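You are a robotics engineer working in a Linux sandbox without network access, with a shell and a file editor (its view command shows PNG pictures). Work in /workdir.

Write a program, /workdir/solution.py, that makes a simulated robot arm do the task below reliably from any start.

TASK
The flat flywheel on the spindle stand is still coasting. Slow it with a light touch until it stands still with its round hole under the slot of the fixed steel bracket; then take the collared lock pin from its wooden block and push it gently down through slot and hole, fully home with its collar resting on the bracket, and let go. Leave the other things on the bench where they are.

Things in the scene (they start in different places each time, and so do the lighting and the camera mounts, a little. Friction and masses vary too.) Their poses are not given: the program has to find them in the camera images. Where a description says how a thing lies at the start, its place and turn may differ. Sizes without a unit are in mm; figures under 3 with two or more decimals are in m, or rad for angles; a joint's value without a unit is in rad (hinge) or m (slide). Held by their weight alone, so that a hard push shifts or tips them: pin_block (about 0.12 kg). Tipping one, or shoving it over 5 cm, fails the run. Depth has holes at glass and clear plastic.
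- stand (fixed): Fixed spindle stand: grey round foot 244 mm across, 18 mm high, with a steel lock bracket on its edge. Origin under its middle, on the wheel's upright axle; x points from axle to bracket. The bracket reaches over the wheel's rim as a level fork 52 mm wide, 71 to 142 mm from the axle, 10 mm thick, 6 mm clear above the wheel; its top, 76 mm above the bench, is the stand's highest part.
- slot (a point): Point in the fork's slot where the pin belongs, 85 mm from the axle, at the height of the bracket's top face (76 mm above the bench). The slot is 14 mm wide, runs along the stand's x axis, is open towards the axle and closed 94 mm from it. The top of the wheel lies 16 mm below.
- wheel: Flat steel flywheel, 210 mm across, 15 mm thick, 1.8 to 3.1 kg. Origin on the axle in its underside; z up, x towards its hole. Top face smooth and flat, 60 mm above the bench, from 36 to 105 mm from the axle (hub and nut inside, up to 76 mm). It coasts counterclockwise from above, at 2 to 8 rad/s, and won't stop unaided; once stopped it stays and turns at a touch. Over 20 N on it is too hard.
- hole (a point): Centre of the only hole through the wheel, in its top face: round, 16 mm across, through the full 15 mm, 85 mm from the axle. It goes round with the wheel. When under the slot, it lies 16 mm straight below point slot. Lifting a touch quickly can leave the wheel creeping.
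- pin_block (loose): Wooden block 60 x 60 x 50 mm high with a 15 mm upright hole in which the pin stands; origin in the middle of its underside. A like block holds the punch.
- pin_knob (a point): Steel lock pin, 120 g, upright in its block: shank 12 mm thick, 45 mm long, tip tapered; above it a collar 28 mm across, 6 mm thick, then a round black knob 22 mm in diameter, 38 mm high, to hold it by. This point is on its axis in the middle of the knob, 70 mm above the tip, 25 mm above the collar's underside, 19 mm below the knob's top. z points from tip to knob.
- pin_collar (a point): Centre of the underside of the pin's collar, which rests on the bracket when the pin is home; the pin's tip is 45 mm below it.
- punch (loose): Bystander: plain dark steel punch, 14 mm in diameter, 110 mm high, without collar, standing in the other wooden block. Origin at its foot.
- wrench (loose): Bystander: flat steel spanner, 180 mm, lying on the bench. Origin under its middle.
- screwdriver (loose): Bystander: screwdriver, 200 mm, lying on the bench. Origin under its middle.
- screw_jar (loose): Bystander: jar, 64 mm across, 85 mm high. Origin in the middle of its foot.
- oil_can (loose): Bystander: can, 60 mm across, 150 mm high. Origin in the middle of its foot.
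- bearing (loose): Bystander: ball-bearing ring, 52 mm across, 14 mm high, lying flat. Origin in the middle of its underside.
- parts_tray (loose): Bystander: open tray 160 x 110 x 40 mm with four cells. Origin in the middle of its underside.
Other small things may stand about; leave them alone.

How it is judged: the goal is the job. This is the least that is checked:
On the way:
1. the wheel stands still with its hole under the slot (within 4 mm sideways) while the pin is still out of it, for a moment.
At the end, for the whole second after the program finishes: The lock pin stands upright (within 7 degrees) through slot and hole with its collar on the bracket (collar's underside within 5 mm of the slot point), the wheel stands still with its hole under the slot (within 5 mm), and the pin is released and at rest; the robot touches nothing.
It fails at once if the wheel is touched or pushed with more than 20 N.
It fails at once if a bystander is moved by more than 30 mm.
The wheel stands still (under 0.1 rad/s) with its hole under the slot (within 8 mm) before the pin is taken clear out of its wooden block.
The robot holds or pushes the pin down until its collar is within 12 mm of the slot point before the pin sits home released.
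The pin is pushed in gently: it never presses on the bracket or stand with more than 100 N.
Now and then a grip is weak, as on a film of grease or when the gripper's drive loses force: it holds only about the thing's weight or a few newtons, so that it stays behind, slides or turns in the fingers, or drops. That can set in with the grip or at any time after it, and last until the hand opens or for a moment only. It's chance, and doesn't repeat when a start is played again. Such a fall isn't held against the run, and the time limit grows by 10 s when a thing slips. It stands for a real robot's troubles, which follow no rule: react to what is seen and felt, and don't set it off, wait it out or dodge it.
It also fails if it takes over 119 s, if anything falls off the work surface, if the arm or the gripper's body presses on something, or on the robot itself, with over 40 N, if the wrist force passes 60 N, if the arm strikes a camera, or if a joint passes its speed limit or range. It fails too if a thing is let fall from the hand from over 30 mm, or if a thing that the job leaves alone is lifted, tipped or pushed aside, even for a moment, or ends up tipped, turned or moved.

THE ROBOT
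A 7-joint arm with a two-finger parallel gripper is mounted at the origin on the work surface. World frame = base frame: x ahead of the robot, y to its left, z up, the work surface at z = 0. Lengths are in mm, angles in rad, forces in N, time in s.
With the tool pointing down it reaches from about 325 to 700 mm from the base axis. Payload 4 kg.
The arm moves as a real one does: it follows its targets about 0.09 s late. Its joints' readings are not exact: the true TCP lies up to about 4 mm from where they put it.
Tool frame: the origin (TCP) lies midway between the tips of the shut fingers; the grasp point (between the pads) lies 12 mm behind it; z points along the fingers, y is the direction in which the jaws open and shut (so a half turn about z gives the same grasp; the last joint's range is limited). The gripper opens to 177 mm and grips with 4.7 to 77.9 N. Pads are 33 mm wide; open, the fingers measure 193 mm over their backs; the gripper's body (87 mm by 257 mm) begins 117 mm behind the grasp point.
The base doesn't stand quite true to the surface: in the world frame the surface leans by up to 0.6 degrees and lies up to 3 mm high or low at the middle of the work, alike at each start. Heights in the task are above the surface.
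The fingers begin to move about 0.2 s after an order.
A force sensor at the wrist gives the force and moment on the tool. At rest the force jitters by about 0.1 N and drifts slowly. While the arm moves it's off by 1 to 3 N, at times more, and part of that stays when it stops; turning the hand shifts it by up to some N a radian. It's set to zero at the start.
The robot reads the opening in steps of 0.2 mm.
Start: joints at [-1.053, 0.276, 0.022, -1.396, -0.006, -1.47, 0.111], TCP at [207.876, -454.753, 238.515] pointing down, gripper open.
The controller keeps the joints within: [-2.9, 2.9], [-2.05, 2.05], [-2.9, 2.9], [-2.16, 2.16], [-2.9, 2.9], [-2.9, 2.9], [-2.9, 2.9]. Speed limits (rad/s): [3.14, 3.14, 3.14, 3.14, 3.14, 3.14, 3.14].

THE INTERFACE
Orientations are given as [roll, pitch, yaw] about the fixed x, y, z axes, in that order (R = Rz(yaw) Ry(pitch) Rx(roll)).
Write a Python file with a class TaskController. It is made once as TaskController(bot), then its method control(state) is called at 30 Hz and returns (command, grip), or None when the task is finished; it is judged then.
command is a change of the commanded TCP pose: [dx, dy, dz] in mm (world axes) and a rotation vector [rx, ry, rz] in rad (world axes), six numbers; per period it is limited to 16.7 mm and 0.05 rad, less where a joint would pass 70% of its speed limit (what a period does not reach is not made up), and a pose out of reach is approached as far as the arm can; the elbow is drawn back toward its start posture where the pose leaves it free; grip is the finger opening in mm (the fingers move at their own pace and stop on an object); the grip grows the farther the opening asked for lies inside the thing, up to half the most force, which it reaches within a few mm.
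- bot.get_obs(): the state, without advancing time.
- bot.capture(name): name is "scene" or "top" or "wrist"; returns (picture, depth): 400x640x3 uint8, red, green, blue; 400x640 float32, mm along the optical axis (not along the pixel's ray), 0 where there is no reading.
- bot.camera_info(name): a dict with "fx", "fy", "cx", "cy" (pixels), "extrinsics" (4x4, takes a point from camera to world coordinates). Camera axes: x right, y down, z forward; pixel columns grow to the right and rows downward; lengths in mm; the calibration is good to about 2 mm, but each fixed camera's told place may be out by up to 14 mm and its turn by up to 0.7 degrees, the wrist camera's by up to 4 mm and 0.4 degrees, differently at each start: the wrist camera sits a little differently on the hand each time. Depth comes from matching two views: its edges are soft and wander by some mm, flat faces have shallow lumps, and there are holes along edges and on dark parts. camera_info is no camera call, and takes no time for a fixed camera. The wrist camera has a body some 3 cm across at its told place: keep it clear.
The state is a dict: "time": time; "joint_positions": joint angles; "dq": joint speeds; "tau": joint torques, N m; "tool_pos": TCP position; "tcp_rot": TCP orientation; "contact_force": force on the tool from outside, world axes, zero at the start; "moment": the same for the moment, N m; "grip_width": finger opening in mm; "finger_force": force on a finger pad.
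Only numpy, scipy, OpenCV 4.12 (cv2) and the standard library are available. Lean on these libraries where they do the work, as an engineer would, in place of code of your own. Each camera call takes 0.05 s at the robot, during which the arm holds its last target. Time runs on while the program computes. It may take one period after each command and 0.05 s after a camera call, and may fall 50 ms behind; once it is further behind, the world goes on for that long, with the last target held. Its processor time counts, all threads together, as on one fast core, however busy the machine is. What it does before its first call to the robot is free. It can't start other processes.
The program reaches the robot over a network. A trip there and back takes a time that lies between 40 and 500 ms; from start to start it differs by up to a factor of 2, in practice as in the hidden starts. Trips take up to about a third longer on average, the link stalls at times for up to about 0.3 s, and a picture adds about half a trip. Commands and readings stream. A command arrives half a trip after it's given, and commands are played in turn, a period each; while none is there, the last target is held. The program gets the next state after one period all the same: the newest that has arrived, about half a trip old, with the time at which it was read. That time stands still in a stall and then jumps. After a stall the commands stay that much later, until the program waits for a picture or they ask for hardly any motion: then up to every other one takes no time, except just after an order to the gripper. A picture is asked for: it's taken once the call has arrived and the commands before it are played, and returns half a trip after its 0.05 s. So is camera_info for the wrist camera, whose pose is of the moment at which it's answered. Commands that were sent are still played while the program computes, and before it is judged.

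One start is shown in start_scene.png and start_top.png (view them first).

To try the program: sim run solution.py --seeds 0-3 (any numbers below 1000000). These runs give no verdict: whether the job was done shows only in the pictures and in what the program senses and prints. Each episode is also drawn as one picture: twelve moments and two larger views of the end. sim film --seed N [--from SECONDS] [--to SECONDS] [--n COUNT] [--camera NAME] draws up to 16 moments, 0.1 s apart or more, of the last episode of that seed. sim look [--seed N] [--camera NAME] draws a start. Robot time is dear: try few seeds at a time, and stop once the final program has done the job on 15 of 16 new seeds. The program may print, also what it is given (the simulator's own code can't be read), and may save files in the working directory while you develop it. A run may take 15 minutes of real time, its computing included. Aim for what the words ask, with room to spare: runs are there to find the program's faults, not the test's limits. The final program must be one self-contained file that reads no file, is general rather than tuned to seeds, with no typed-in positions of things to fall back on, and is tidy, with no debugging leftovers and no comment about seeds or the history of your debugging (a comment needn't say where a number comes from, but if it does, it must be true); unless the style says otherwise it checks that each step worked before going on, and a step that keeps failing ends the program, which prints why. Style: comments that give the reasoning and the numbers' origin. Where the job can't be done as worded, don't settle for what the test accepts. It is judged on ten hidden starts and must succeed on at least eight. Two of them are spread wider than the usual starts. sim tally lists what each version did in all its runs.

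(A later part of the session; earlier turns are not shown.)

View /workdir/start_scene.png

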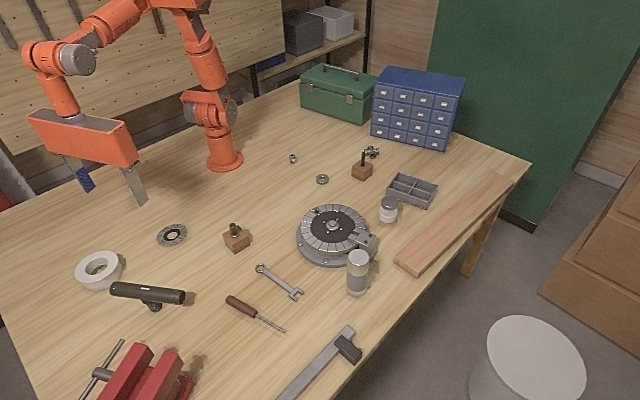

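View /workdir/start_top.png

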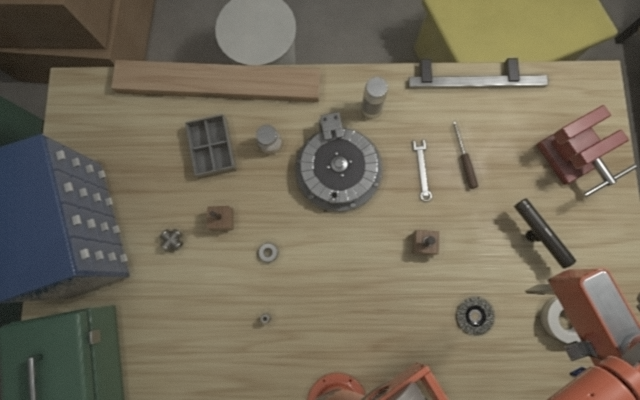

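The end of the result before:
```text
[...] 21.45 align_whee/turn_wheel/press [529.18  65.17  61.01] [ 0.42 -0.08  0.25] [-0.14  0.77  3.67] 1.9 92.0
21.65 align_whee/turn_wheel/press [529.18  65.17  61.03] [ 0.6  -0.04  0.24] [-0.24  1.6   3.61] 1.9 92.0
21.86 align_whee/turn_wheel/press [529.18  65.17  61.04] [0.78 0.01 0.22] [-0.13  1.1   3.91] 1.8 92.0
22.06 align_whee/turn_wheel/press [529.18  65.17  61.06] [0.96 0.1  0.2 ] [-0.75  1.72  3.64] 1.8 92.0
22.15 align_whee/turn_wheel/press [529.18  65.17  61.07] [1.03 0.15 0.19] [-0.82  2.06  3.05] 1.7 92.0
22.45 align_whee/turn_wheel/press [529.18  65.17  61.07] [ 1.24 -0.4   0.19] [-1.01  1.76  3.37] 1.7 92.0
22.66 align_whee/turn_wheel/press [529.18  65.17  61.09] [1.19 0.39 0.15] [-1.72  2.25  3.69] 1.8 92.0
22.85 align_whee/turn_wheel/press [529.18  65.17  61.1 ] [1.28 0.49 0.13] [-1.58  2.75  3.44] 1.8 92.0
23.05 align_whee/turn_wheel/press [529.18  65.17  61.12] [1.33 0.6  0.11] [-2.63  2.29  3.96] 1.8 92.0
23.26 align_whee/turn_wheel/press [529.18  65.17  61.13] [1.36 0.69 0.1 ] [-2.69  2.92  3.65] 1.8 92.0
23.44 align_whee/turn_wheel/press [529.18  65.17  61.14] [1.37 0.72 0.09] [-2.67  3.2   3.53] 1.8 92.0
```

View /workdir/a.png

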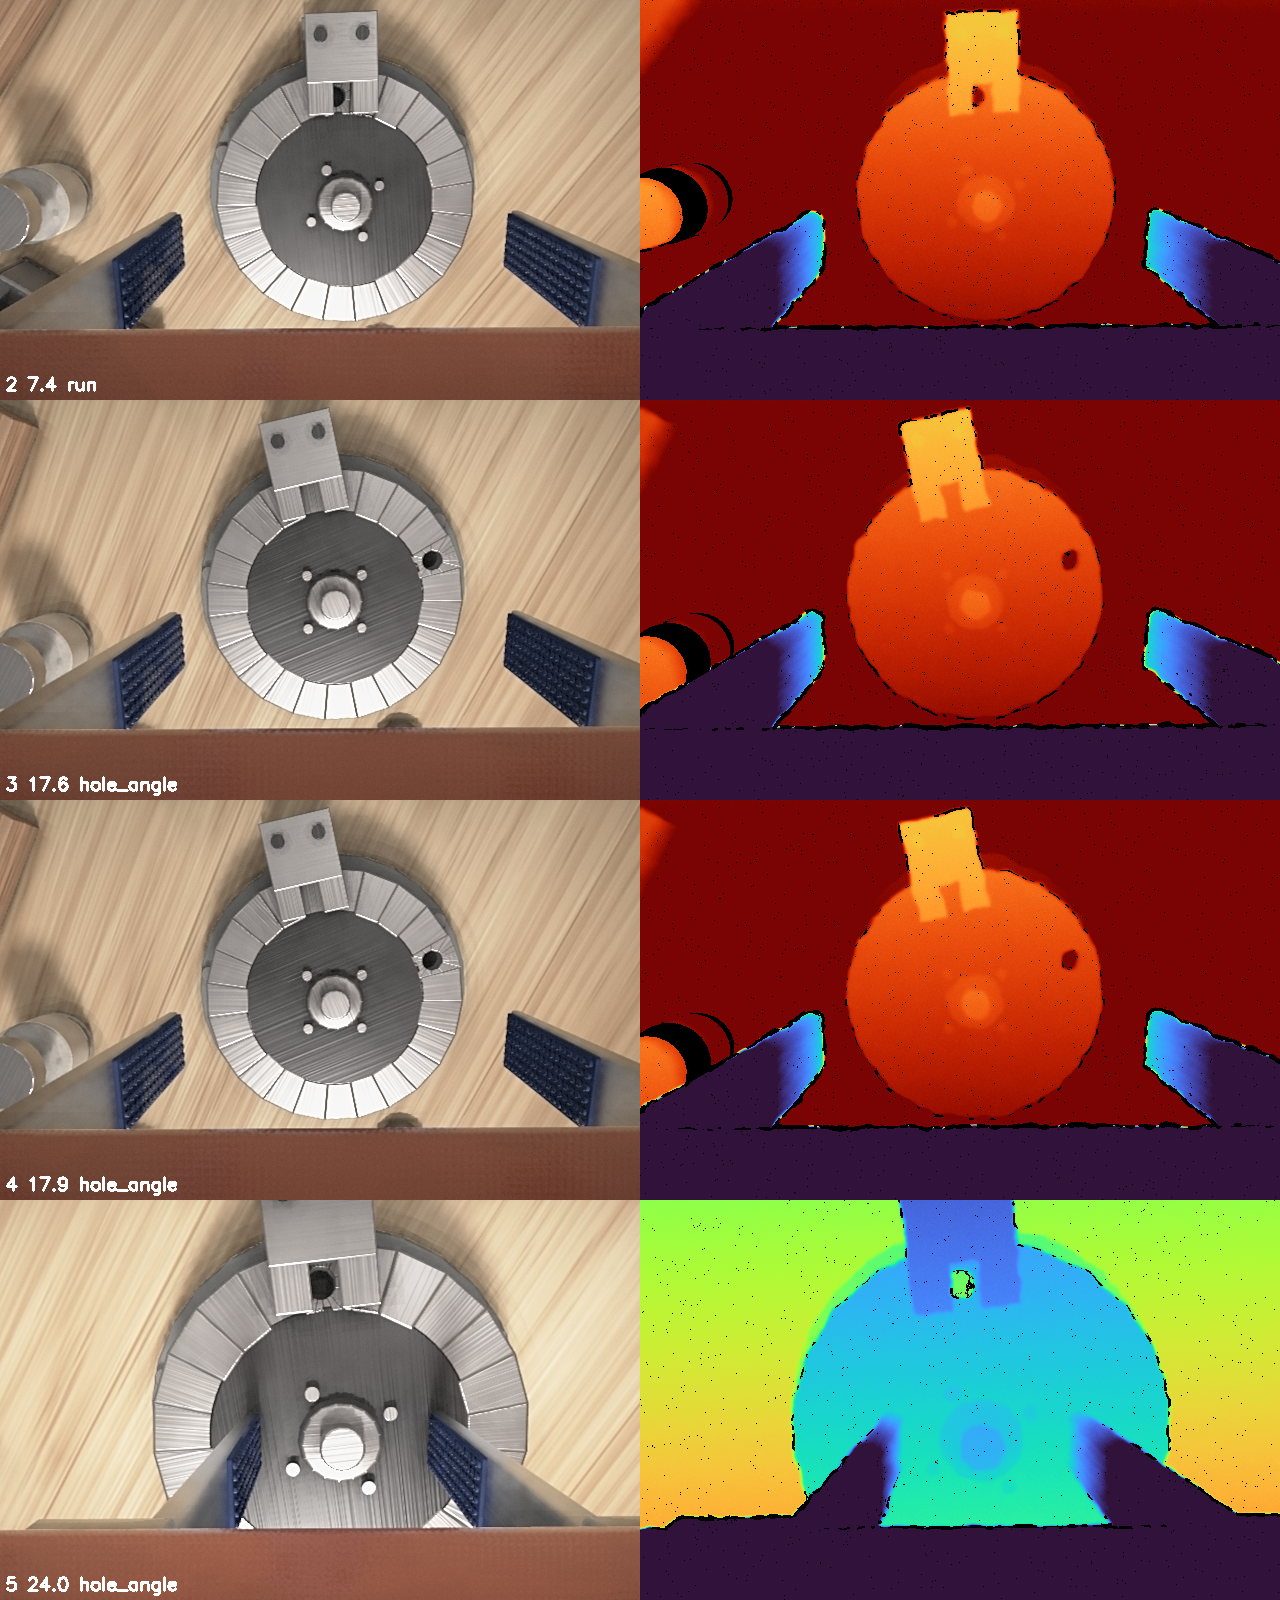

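```bash
cd /workdir; cat > lj.py <<'E'
import pickle,sys,numpy as np
np.set_printoptions(suppress=True,precision=1,linewidth=200)
for sd in sys.argv[2:]:
  D=pickle.load(open(f'd/seed{sd}.pk','rb')); q0=None; L=D['log']; print('seed',sd)
  for i,(n,t,st,g,f0) in enumerate(L):
    if 'press' in n or ('creep_down' in n and 'press' in L[min(i+15,len(L)-1)][0]):
        if q0 is None: q0=st['joint_positions']; print(q0.round(2).tolist())
        if i%int(sys.argv[1])==0: print(f"{st['time']:.2f} {n[2][:5]} {t[2]:.2f} {st['tool_pos'][2]:.2f}",st['contact_force']-f0,(st['joint_positions']-q0)[:6]*1000,st['tau'][[1,3,5]])
    else: q0=None
E
python3 lj.py 6 0 1 2
```

```text
seed 0
[0.24, 0.48, -0.02, -1.6, -0.0, -1.07, 1.36]
12.07 touch 60.82 61.82 [ 0.3  0.  -0.2] [-0.1  0.   0.2 -0.1 -0.1  0.1] [-22.9   7.5   0.7]
12.25 touch 60.57 61.57 [ 0.2  0.2 -0.2] [-1.   0.   1.5 -0.8 -0.8  0.8] [-20.8   7.5   0.8]
12.47 touch 60.31 61.32 [0.1 0.3 1. ] [-2.2  0.2  2.6 -1.1 -2.   1.1] [-19.5   7.1   0.8]
[0.24, 0.48, -0.01, -1.61, -0.0, -1.07, 1.35]
12.64 press 61.07 61.25 [ 0.  -0.3  4.7] [-0.2  0.1  0.6  0.  -0.4  0.5] [-18.3   6.4   1. ]
12.86 press 61.15 61.21 [-0.9 -0.2  7. ] [-1.  -0.   1.4 -0.1 -0.6  0.6] [-20.2   7.    0.4]
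13.06 press 61.25 61.19 [-1.6 -0.3  8. ] [-1.7 -0.1  2.3 -0.1 -1.1  0.5] [-20.7   6.8   0.4]
13.26 press 61.37 61.18 [-2.3 -0.3  9. ] [-2.2 -0.1  3.1 -0.1 -1.5  0.4] [-21.4   6.7   0.3]
13.47 press 61.51 61.17 [-2.5 -0.2  9.4] [-2.8 -0.1  3.9 -0.1 -2.   0.1] [-22.1   6.7   0.3]
13.67 press 61.66 61.17 [-2.3 -0.2  9.7] [-3.3 -0.1  4.7 -0.1 -2.3 -0.1] [-22.8   6.7   0.2]
13.87 press 61.81 61.16 [-2.3 -0.2 10. ] [-3.8 -0.1  5.3 -0.1 -2.7 -0.3] [-23.5   6.8   0.2]
14.05 press 61.97 61.16 [-2.3 -0.1 10.1] [-4.2 -0.1  5.9 -0.  -3.1 -0.4] [-24.1   6.8   0.2]
14.26 press 62.13 61.16 [-2.1 -0.2 10.2] [-4.6 -0.2  6.6 -0.  -3.4 -0.6] [-24.8   6.9   0.1]
14.46 press 62.30 61.16 [-1.8 -0.1 10.4] [-5.  -0.2  7.1  0.  -3.7 -0.8] [-25.5   7.    0. ]
14.67 press 62.46 61.15 [-1.7 -0.1 10.5] [-5.4 -0.2  7.7  0.1 -4.  -1. ] [-26.2   7.2  -0. ]
14.84 press 62.63 61.16 [-1.5 -0.1 10.5] [-5.7 -0.2  8.1  0.1 -4.3 -1.1] [-26.8   7.3  -0.1]
[0.32, 0.5, -0.14, -1.57, 0.07, -1.08, 2.6]
[0.32, 0.5, -0.14, -1.58, 0.06, -1.08, 2.6]
20.44 press 61.02 61.38 [ 0.1 -0.1  0. ] [-0.8 -0.4  1.3 -0.4 -0.7  0. ] [-35.3   7.5   0.9]
20.65 press 60.95 61.56 [ 0.4 -0.2  0.1] [-7.6 -3.8 11.2 -3.8 -6.3  3.3] [-33.9   7.2   0.7]
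20.85 press 60.94 61.28 [ 0.1 -0.1  3.4] [-15.7  -6.8  23.2  -7.5 -13.    5.6] [-33.1   6.5   0.8]
21.06 press 60.96 61.26 [-0.1 -0.2  4.1] [-29.7 -11.6  43.6 -12.2 -24.5   7. ] [-32.5   6.3   0.8]
21.25 press 60.99 61.27 [0.4 0.4 4.2] [-46.6 -17.   68.1 -17.6 -38.1   8.2] [-32.5   6.3   0.7]
21.45 press 61.01 61.27 [-0.1  0.8  3.7] [-66.9 -23.1  97.4 -24.1 -53.9   9.7] [-32.5   6.3   0.7]
21.65 press 61.03 61.27 [-0.2  1.6  3.6] [-88.8 -29.3 128.6 -30.9 -70.5  11. ] [-32.5   6.4   0.7]
21.86 press 61.04 61.26 [-0.1  1.1  3.9] [-112.1  -35.5  161.6  -38.2  -87.5   12.3] [-32.4   6.4   0.7]
22.06 press 61.06 61.26 [-0.7  1.7  3.6] [-133.8  -41.   192.   -44.8 -102.9   13.3] [-32.4   6.4   0.7]
22.15 press 61.07 61.26 [-0.8  2.1  3. ] [-143.2  -43.2  205.2  -47.7 -109.4   13.7] [-32.3   6.4   0.7]
22.45 press 61.07 61.26 [-1.   1.8  3.4] [-162.9  -47.6  231.8  -53.7 -123.4   14.4] [-32.2   6.5   0.3]
22.66 press 61.09 61.24 [-1.7  2.3  3.7] [-174.4  -50.2  248.6  -57.2 -130.2   14.6] [-32.    6.4   0.2]
22.85 press 61.10 61.23 [-1.6  2.7  3.4] [-187.   -52.9  266.2  -61.  -138.7   14.9] [-32.    6.4   0.2]
23.05 press 61.12 61.23 [-2.6  2.3  4. ] [-196.1  -54.7  278.8  -63.7 -144.4   15.1] [-32.    6.4   0.2]
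23.26 press 61.13 61.23 [-2.7  2.9  3.6] [-200.2  -55.6  284.5  -65.  -147.1   15.2] [-32.    6.4   0.1]
23.44 press 61.14 61.23 [-2.7  3.2  3.5] [-200.2  -55.6  284.6  -65.  -147.1   15.3] [-30.    7.3  -0.9]
seed 1
[0.36, 0.39, 0.03, -1.73, -0.02, -1.02, -0.42]
12.17 touch 60.98 61.98 [ 0.3 -0.2  0. ] [ 2.7  1.1 -3.5  0.3  1.5  0.8] [-17.7  13.5   0.7]
12.37 touch 60.47 61.45 [ 0.3 -0.2  0.1] [ 5.5  2.4 -7.3  0.4  3.2  2.1] [-17.8  13.5   0.7]
[0.37, 0.39, 0.02, -1.73, -0.02, -1.02, -0.43]
12.58 press 60.80 61.21 [0.7 0.8 1.6] [ 0.9  0.2 -1.1  0.2  0.5  0.8] [-17.1  13.1   0.7]
12.76 press 60.81 61.14 [-0.1 -0.   4.7] [ 4.1  0.9 -4.1  0.7  1.3  2.9] [-15.7  12.2   1.1]
12.98 press 60.85 61.14 [-0.7 -0.1  4.9] [ 6.3  1.4 -7.5  1.3  3.5  3.1] [-15.9  12.5   1.1]
13.16 press 60.91 61.13 [-1.3 -0.2  5.8] [ 8.   1.9 -9.8  1.9  4.6  3. ] [-15.7  12.4   1.1]
13.36 press 60.96 61.14 [-1.2 -0.2  5.7] [  9.9   2.3 -12.4   2.4   5.8   3. ] [-15.7  12.5   1.1]
13.57 press 61.01 61.14 [-1.4 -0.1  5.5] [ 11.9   2.8 -15.1   2.9   7.    3. ] [-15.8  12.6   1. ]
13.78 press 61.06 61.14 [-1.4 -0.1  5.3] [ 13.6   3.2 -17.4   3.4   8.1   3. ] [-15.9  12.7   0.9]
13.93 press 61.10 61.14 [-1.4 -0.1  5.3] [ 14.8   3.4 -18.9   3.7   8.8   3. ] [-15.9  12.8   0.9]
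14.17 press 61.14 61.14 [-1.5 -0.3  5.3] [ 16.5   3.9 -21.2   4.1   9.8   3. ] [-16.   12.9   0.8]
14.37 press 61.18 61.14 [-1.7 -0.2  5.1] [ 17.8   4.2 -23.    4.5  10.6   2.9] [-16.   12.9   0.8]
14.57 press 61.22 61.14 [-1.8 -0.2  5.2] [ 19.2   4.5 -24.7   4.9  11.4   2.9] [-16.   13.    0.7]
14.78 press 61.26 61.14 [-1.9 -0.3  5.2] [ 20.3   4.8 -26.3   5.2  12.1   2.9] [-16.1  13.1   0.7]
14.97 press 61.30 61.14 [-2.1 -0.3  5.2] [ 21.4   5.1 -27.7   5.5  12.7   2.9] [-16.1  13.3   0.6]
[0.36, 0.39, 0.03, -1.73, -0.02, -1.02, -1.1]
20.83 touch 60.88 61.48 [ 0.  -0.3  0.2] [ 2.   0.9 -2.6  0.3  1.1  0.8] [-17.8  13.5   0.7]
21.05 touch 60.68 61.28 [ 0.1 -0.1  0.2] [ 5.2  1.9 -6.9  1.   3.   1.5] [-17.7  13.5   0.7]
[0.37, 0.39, 0.02, -1.73, -0.02, -1.02, -1.11]
21.25 press 60.90 61.19 [ 0.  -0.   2.2] [ 0.7  0.2 -0.9  0.2  0.4 -0. ] [-16.9  12.8   0.8]
21.42 press 60.90 61.16 [-0.2  0.   4. ] [ 2.9  0.8 -3.7  0.8  1.5 -0. ] [-16.3  12.3   0.9]
21.64 press 60.94 61.15 [-0.4 -0.   4.8] [ 6.1  1.5 -7.9  1.5  3.4  0.1] [-15.9  12.3   1. ]
21.84 press 61.00 61.13 [-1.   0.2  6.1] [ 12.9   3.1 -16.9   3.3   7.5  -0. ] [-15.6  12.3   1. ]
22.04 press 61.08 61.12 [-1.5 -0.2  6.5] [ 23.9   5.7 -31.5   6.1  14.1  -0.2] [-15.4  12.5   0.9]
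22.24 press 61.17 61.11 [-2.2 -0.3  7.5] [ 37.6   9.  -49.5   9.6  22.5  -0.3] [-15.3  12.9   0.6]
22.43 press 61.29 61.10 [-2.8 -0.6  7.7] [ 51.7  12.6 -68.3  13.3  31.3  -0.7] [-15.3  13.2   0.5]
22.64 press 61.40 61.12 [-2.9 -1.   7.6] [ 66.9  16.7 -88.5  17.5  40.9  -1.5] [-15.5  13.3   0.5]
22.83 press 61.50 61.12 [-2.2 -0.6  6.9] [  79.4   20.3 -105.2   21.    49.1   -2.2] [-15.8  13.4   0.5]
23.04 press 61.59 61.13 [-2.4 -0.5  6.1] [  89.9   23.3 -119.3   24.    56.    -2.9] [-16.   13.6   0.5]
23.23 press 61.65 61.14 [-1.7 -0.8  5.8] [  96.4   25.2 -128.    25.9   60.4   -3.3] [-16.3  13.7   0.4]
23.42 press 61.72 61.15 [-1.7 -0.7  5.3] [  98.6   25.9 -130.9   26.5   61.8   -3.5] [-16.5  13.7   0.4]
seed 2
[-0.02, 0.56, 0.02, -1.45, -0.02, -1.13, 0.96]
12.07 touch 61.24 62.24 [ 0.2 -0.2 -0.1] [0. 0. 0. 0. 0. 0.] [-36.8   7.8   0.7]
12.28 touch 60.91 61.91 [ 0.2 -0.2 -0. ] [-0.9  0.   1.4 -0.8 -0.8  0.9] [-35.9   7.8   0.7]
12.47 touch 60.73 61.73 [ 0.1 -0.7  0.8] [-1.7 -0.   2.5 -1.4 -1.9  1.7] [-34.8   7.6   0.8]
[-0.02, 0.56, 0.02, -1.46, -0.02, -1.13, 0.96]
12.67 press 61.38 61.67 [-0.1 -0.7  3.7] [-0.6 -0.1  0.8 -0.2 -0.8  0.6] [-33.1   6.8   0.8]
12.88 press 61.42 61.63 [-0.6 -0.6  6.2] [-1.5 -0.2  1.8 -0.4 -1.1  0.8] [-34.3   7.    0.5]
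13.07 press 61.50 61.61 [-1.3 -0.6  7.3] [-2.1 -0.2  2.8 -0.4 -1.7  0.7] [-34.5   6.9   0.3]
13.26 press 61.58 61.62 [-1.8 -0.5  6.6] [-2.7 -0.4  3.6 -0.5 -2.1  0.6] [-34.5   6.7   0.3]
13.48 press 61.65 61.62 [-2.1 -0.6  6.5] [-3.3 -0.5  4.5 -0.7 -2.6  0.6] [-34.6   6.9   0.2]
13.65 press 61.72 61.63 [-1.9 -0.5  6.2] [-3.8 -0.7  5.2 -0.8 -3.   0.6] [-34.7   6.9   0.1]
13.88 press 61.78 61.63 [-1.8 -0.5  5.8] [-4.4 -0.8  6.1 -1.  -3.5  0.6] [-34.9   7.    0.1]
14.05 press 61.83 61.64 [-1.7 -0.6  5.8] [-4.7 -0.9  6.7 -1.1 -3.9  0.6] [-35.   7.   0.]
14.26 press 61.88 61.64 [-1.8 -0.6  5.5] [-5.2 -1.   7.4 -1.3 -4.2  0.6] [-35.1   7.1  -0. ]
14.46 press 61.93 61.65 [-1.8 -0.5  5.4] [-5.6 -1.2  8.  -1.4 -4.6  0.6] [-35.2   7.1  -0.1]
14.67 press 61.97 61.65 [-1.8 -0.5  5.3] [-6.  -1.3  8.6 -1.5 -4.9  0.6] [-35.3   7.2  -0.1]
14.86 press 62.01 61.64 [-2.  -0.5  5.1] [-6.3 -1.3  9.  -1.6 -5.2  0.6] [-35.4   7.2  -0.1]
15.07 press 62.04 61.65 [-1.5 -0.7  4.5] [-6.7 -1.4  9.6 -1.7 -5.5  0.5] [-35.7   7.3  -0.2]
[-0.14, 0.54, 0.19, -1.49, -0.12, -1.13, -2.36]
24.34 touch 61.23 61.84 [ 0.1 -0.1  0.1] [ 4.8  0.8 -5.8  1.3  3.2  0.2] [-22.6  14.2   0.8]
24.53 touch 61.23 61.86 [ 0.1 -0.1  0.1] [ 12.9   2.2 -16.6   3.7   8.8   0.4] [-22.6  14.2   0.8]
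[-0.12, 0.54, 0.17, -1.49, -0.1, -1.13, -2.37]
24.74 press 61.37 61.67 [ 0.1 -0.1  1.5] [0. 0. 0. 0. 0. 0.] [-21.9  13.7   0.8]
24.95 press 61.36 61.65 [-0.   0.1  3.1] [ 6.7  1.4 -9.9  2.2  5.3  0.1] [-21.3  13.2   0.9]
25.06 press 61.37 61.64 [-0.3  0.   3.8] [  9.9   2.  -14.8   3.2   8.    0.2] [-20.9  13.1   1. ]
25.36 press 61.41 61.62 [-1.1  0.1  5.1] [ 19.5   4.1 -29.1   6.4  15.9   0.3] [-20.3  12.9   1.1]
25.54 press 61.48 61.62 [-1.5  0.2  5.8] [ 30.5   6.5 -45.4  10.1  24.9   0.3] [-20.2  12.9   1.1]
25.76 press 61.55 61.62 [-1.2  0.3  6.1] [ 49.1  10.8 -73.2  16.3  40.5   0.2] [-20.1  13.1   1. ]
25.94 press 61.62 61.61 [-2.6  0.5  6.5] [  68.6   15.6 -102.5   22.8   57.1    0.1] [-20.   13.4   0.8]
26.13 press 61.73 61.61 [-3.7  1.1  7.2] [  91.9   21.7 -137.6   30.5   77.4   -0.2] [-19.9  13.7   0.5]
26.34 press 61.81 61.62 [-3.2  1.   6.7] [ 119.2   29.7 -179.4   40.1  102.1   -1.4] [-20.2  13.8   0.5]
26.53 press 61.89 61.64 [-2.9  0.7  6.4] [ 145.3   38.2 -220.    49.5  126.7   -3. ] [-20.5  13.8   0.4]
26.76 press 61.96 61.65 [-2.2  0.8  5.7] [ 176.3   49.2 -269.    60.9  157.2   -5.2] [-20.9  13.8   0.3]
26.96 press 62.02 61.66 [-2.2  0.9  4.6] [ 203.2   59.7 -312.6   70.9  185.1   -7.7] [-21.2  13.8   0.1]
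27.15 press 62.06 61.68 [-1.   1.1  4.3] [ 227.9   70.2 -353.4   80.4  211.9  -10.4] [-21.6  13.7   0. ]
27.33 press 62.08 61.69 [-1.1  1.   3.9] [ 249.8   80.4 -390.7   89.   236.9  -13.3] [-21.9  13.6  -0.1]
27.53 press 62.09 61.70 [-0.2  0.7  3.5] [ 271.7   91.3 -428.7   97.7  263.   -16.5] [-22.2  13.5  -0.3]
27.76 press 62.09 61.71 [0.3 0.8 3.3] [ 293.1  102.9 -466.9  106.4  289.7  -20.2] [-22.4  13.3  -0.4]
27.95 press 62.09 61.73 [0.9 0.7 2.8] [ 308.3  111.7 -494.9  112.7  309.6  -23.3] [-22.6  13.2  -0.5]
28.16 press 62.08 61.74 [ 0.6 -0.4  2.4] [ 321.3  119.8 -519.6  118.2  327.5  -26.3] [-22.7  13.2  -0.6]
28.35 press 62.08 61.75 [ 1.1 -0.3  3.4] [ 330.   125.4 -536.3  122.   339.8  -28.4] [-22.8  13.1  -0.6]
28.55 press 62.08 61.75 [ 1.3 -0.   3.1] [ 335.4  129.1 -547.1  124.3  347.8  -29.9] [-22.9  13.1  -0.6]
28.73 press 62.07 61.74 [ 1.8 -0.2  2.8] [ 336.9  130.2 -550.4  125.1  350.2  -30.4] [-22.9  13.   -0.6]
28.96 press 62.08 61.68 [-0.1  0.   5.8] [ 335.9  130.1 -549.   125.2  349.3  -30.6] [-30.1  11.1  -0.3]
29.16 press 62.66 61.61 [-3.  -0.3 10.3] [ 330.   127.7 -536.4  125.1  338.   -31.5] [-34.4   7.    0.8]
29.36 press 63.46 61.64 [-0.8 -0.2  8.3] [ 316.7  120.9 -513.1  121.7  321.9  -30.6] [-35.    6.2   1.7]
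29.56 press 64.26 61.65 [-0.7 -0.3  7.6] [ 302.3  112.5 -486.7  116.1  303.   -27.6] [-35.3   6.4   1.6]
29.76 press 65.06 61.70 [ 0.1 -0.6  4.3] [ 288.4  104.9 -461.8  111.   285.3  -25.2] [-37.4   6.8   1.1]
29.95 press 65.86 61.96 [ 0.9 -0.5 -0. ] [ 274.8   95.7 -436.9  103.6  268.7  -21.3] [-39.9   7.8   0.5]
30.12 press 82.17 63.67 [ 1.4 -0.6 -0.1] [ 262.9   86.9 -416.9   99.1  254.3  -21.3] [-39.3   7.7  -0.1]
```

```bash
cd /workdir; python3 lj.py 1 0 | tail -12; python3 lj.py 1 1 | tail -14; python3 lj.py 1 2 | awk '$1>28.6&&$1<29.4'; python3 -c "
import pickle
for s in (0,1):
    D=pickle.load(open(f'd/seed{s}.pk','rb'));st=D['pics'][-1]['st'];print(st['time'],st['contact_force']-D['log'][-1][4],st['tau'],st['tool_pos'])"
```

```text
23.16 press 61.13 61.23 [-2.6  3.   3.4] [-199.   -55.3  282.8  -64.6 -146.3   15.2] [-32.    6.4   0.2]
23.18 press 61.13 61.23 [-2.8  3.   3.1] [-199.4  -55.4  283.4  -64.7 -146.5   15.2] [-32.    6.4   0.2]
23.23 press 61.13 61.23 [-2.9  3.1  3.6] [-200.   -55.5  284.2  -64.9 -146.9   15.2] [-32.    6.4   0.2]
23.26 press 61.13 61.23 [-2.7  2.9  3.6] [-200.2  -55.6  284.5  -65.  -147.1   15.2] [-32.    6.4   0.1]
23.29 press 61.13 61.23 [-2.5  3.1  3.6] [-200.3  -55.6  284.7  -65.  -147.1   15.3] [-31.9   6.4  -0.1]
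23.32 press 61.13 61.23 [-2.4  3.   3.5] [-200.3  -55.6  284.7  -65.  -147.1   15.3] [-31.8   6.4  -0.2]
23.33 press 61.14 61.23 [-2.4  3.   3.5] [-200.3  -55.6  284.7  -65.  -147.1   15.3] [-31.6   6.5  -0.3]
23.37 press 61.14 61.23 [-2.4  3.   3.7] [-200.3  -55.6  284.7  -65.  -147.1   15.3] [-31.2   6.7  -0.5]
23.42 press 61.14 61.23 [-2.6  3.   3.5] [-200.3  -55.6  284.7  -65.  -147.1   15.3] [-30.5   7.   -0.8]
23.44 press 61.14 61.23 [-2.7  3.2  3.5] [-200.2  -55.6  284.6  -65.  -147.1   15.3] [-30.    7.3  -0.9]
23.49 press 61.14 61.26 [-1.6  3.8  2.4] [-198.9  -55.5  283.3  -65.  -147.1   15.5] [-28.9   8.   -1.1]
23.51 press 61.14 61.26 [-1.3  3.6  1.8] [-198.2  -55.5  282.6  -65.  -147.1   15.5] [-28.4   8.3  -1.2]
23.13 press 61.62 61.13 [-2.3 -0.8  5.7] [  93.5   24.4 -124.1   25.    58.4   -3.1] [-16.2  13.6   0.4]
23.17 press 61.63 61.13 [-1.8 -0.9  5.8] [  94.6   24.7 -125.6   25.3   59.1   -3.2] [-16.2  13.6   0.4]
23.20 press 61.64 61.14 [-1.6 -0.5  5.8] [  95.6   25.  -126.9   25.6   59.8   -3.3] [-16.2  13.7   0.4]
23.23 press 61.65 61.14 [-1.7 -0.8  5.8] [  96.4   25.2 -128.    25.9   60.4   -3.3] [-16.3  13.7   0.4]
23.27 press 61.67 61.14 [-1.8 -0.6  5.6] [  97.1   25.5 -129.    26.1   60.9   -3.4] [-16.3  13.7   0.4]
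23.30 press 61.68 61.14 [-1.8 -0.6  5.8] [  97.7   25.6 -129.7   26.2   61.2   -3.4] [-16.3  13.7   0.4]
23.33 press 61.69 61.14 [-2.1 -0.7  5.7] [  98.2   25.7 -130.3   26.3   61.5   -3.5] [-16.4  13.7   0.4]
23.38 press 61.70 61.15 [-1.9 -1.   5.5] [  98.5   25.8 -130.7   26.4   61.7   -3.5] [-16.4  13.7   0.4]
23.40 press 61.71 61.15 [-1.8 -0.9  5.3] [  98.6   25.9 -130.8   26.5   61.8   -3.5] [-16.4  13.7   0.4]
23.42 press 61.72 61.15 [-1.7 -0.7  5.3] [  98.6   25.9 -130.9   26.5   61.8   -3.5] [-16.5  13.7   0.4]
23.45 press 61.73 61.15 [-1.7 -0.5  5.4] [  98.6   25.9 -130.9   26.5   61.8   -3.5] [-16.9  13.7   0.4]
23.51 press 61.73 61.15 [-1.6 -0.7  5.3] [  98.6   25.9 -130.8   26.5   61.8   -3.5] [-17.8  13.4   0.4]
23.55 press 61.74 61.14 [-1.7 -0.6  5.4] [  98.6   25.9 -130.9   26.5   61.8   -3.6] [-18.6  13.1   0.4]
23.58 press 61.75 61.15 [-1.8 -0.5  5.3] [  98.6   25.9 -130.8   26.5   61.8   -3.6] [-19.2  12.9   0.4]
28.62 press 62.08 61.75 [ 1.5 -0.2  2.5] [ 336.4  129.7 -549.1  124.8  349.2  -30.2] [-22.9  13.1  -0.6]
28.65 press 62.08 61.75 [ 1.6 -0.5  2.9] [ 336.7  130.  -549.7  124.9  349.7  -30.3] [-22.9  13.   -0.6]
28.68 press 62.08 61.75 [ 1.9 -0.5  2.9] [ 336.8  130.1 -550.1  125.   350.   -30.3] [-22.9  13.   -0.6]
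28.71 press 62.07 61.75 [ 1.8 -0.6  2.7] [ 336.9  130.2 -550.4  125.1  350.2  -30.4] [-22.9  13.   -0.6]
28.73 press 62.07 61.74 [ 1.8 -0.2  2.8] [ 336.9  130.2 -550.4  125.1  350.2  -30.4] [-22.9  13.   -0.6]
28.75 press 62.07 61.75 [1.3 0.  2.7] [ 336.9  130.2 -550.4  125.1  350.2  -30.4] [-23.1  13.   -0.6]
28.78 press 62.07 61.75 [ 1.4 -0.   3. ] [ 336.8  130.2 -550.4  125.1  350.2  -30.4] [-23.7  12.9  -0.6]
28.85 press 62.07 61.75 [ 1.2 -0.1  3.1] [ 336.8  130.2 -550.4  125.1  350.2  -30.4] [-25.6  12.4  -0.5]
28.88 press 62.07 61.75 [1.2 0.1 2.6] [ 336.8  130.2 -550.4  125.1  350.2  -30.4] [-26.8  12.1  -0.5]
28.93 press 62.07 61.73 [ 0.6 -0.1  3.3] [ 336.5  130.1 -550.   125.1  350.   -30.4] [-28.5  11.6  -0.4]
28.96 press 62.08 61.68 [-0.1  0.   5.8] [ 335.9  130.1 -549.   125.2  349.3  -30.6] [-30.1  11.1  -0.3]
28.98 press 62.10 61.65 [-0.1  0.3  7.7] [ 335.4  130.  -548.1  125.2  348.5  -30.7] [-31.5  10.7  -0.1]
29.02 press 62.13 61.60 [-0.7  0.3  9.8] [ 334.7  129.8 -546.5  125.4  346.9  -31. ] [-33.5  10.1   0.1]
29.06 press 62.26 61.57 [-1.2 -0.2 12. ] [ 333.9  129.5 -544.2  125.4  344.6  -31.2] [-33.2   9.3   0.3]
29.09 press 62.40 61.58 [-1.7 -0.4 11. ] [ 333.   129.  -541.9  125.3  342.4  -31.3] [-33.4   8.6   0.4]
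29.12 press 62.53 61.59 [-2.4 -0.4 10.7] [ 331.6  128.4 -539.3  125.2  340.2  -31.4] [-33.9   7.8   0.6]
29.16 press 62.66 61.61 [-3.  -0.3 10.3] [ 330.   127.7 -536.4  125.1  338.   -31.5] [-34.4   7.    0.8]
29.19 press 62.80 61.62 [-3.2 -0.4 10.3] [ 328.1  126.9 -533.2  124.9  335.8  -31.6] [-34.9   6.9   1. ]
29.23 press 62.93 61.62 [-2.9 -0.5  9.9] [ 326.1  125.9 -529.7  124.4  333.4  -31.6] [-34.6   6.8   1.2]
29.26 press 63.06 61.63 [-2.2 -0.2  9.5] [ 323.9  124.7 -525.9  123.9  330.8  -31.4] [-34.8   6.6   1.4]
29.29 press 63.20 61.63 [-1.4 -0.4  8.6] [ 321.6  123.5 -521.8  123.3  328.   -31.3] [-35.    6.4   1.6]
29.32 press 63.33 61.63 [-0.8 -0.3  8.2] [ 319.2  122.3 -517.5  122.6  325.   -31.1] [-35.2   6.1   1.7]
29.36 press 63.46 61.64 [-0.8 -0.2  8.3] [ 316.7  120.9 -513.1  121.7  321.9  -30.6] [-35.    6.2   1.7]
29.39 press 63.60 61.63 [-0.9 -0.1  8.4] [ 314.2  119.5 -508.6  120.8  318.8  -30.1] [-34.9   6.2   1.7]
24.0167 [-2.86817452  2.67847881 -0.25307934] [  2.03032759 -19.88324031  -2.85722463  13.75660552  -0.06259532
  -0.51485674  -0.14795208] [528.30137925  65.00151961  61.3657766 ]
24.0833 [-3.64305965 -1.21136479 13.89399286] [ -2.14052957 -24.15099404   1.16864496  10.65434618  -1.18650167
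   1.13432145   0.14947853] [475.28502885 133.37429166  61.00644067]
```

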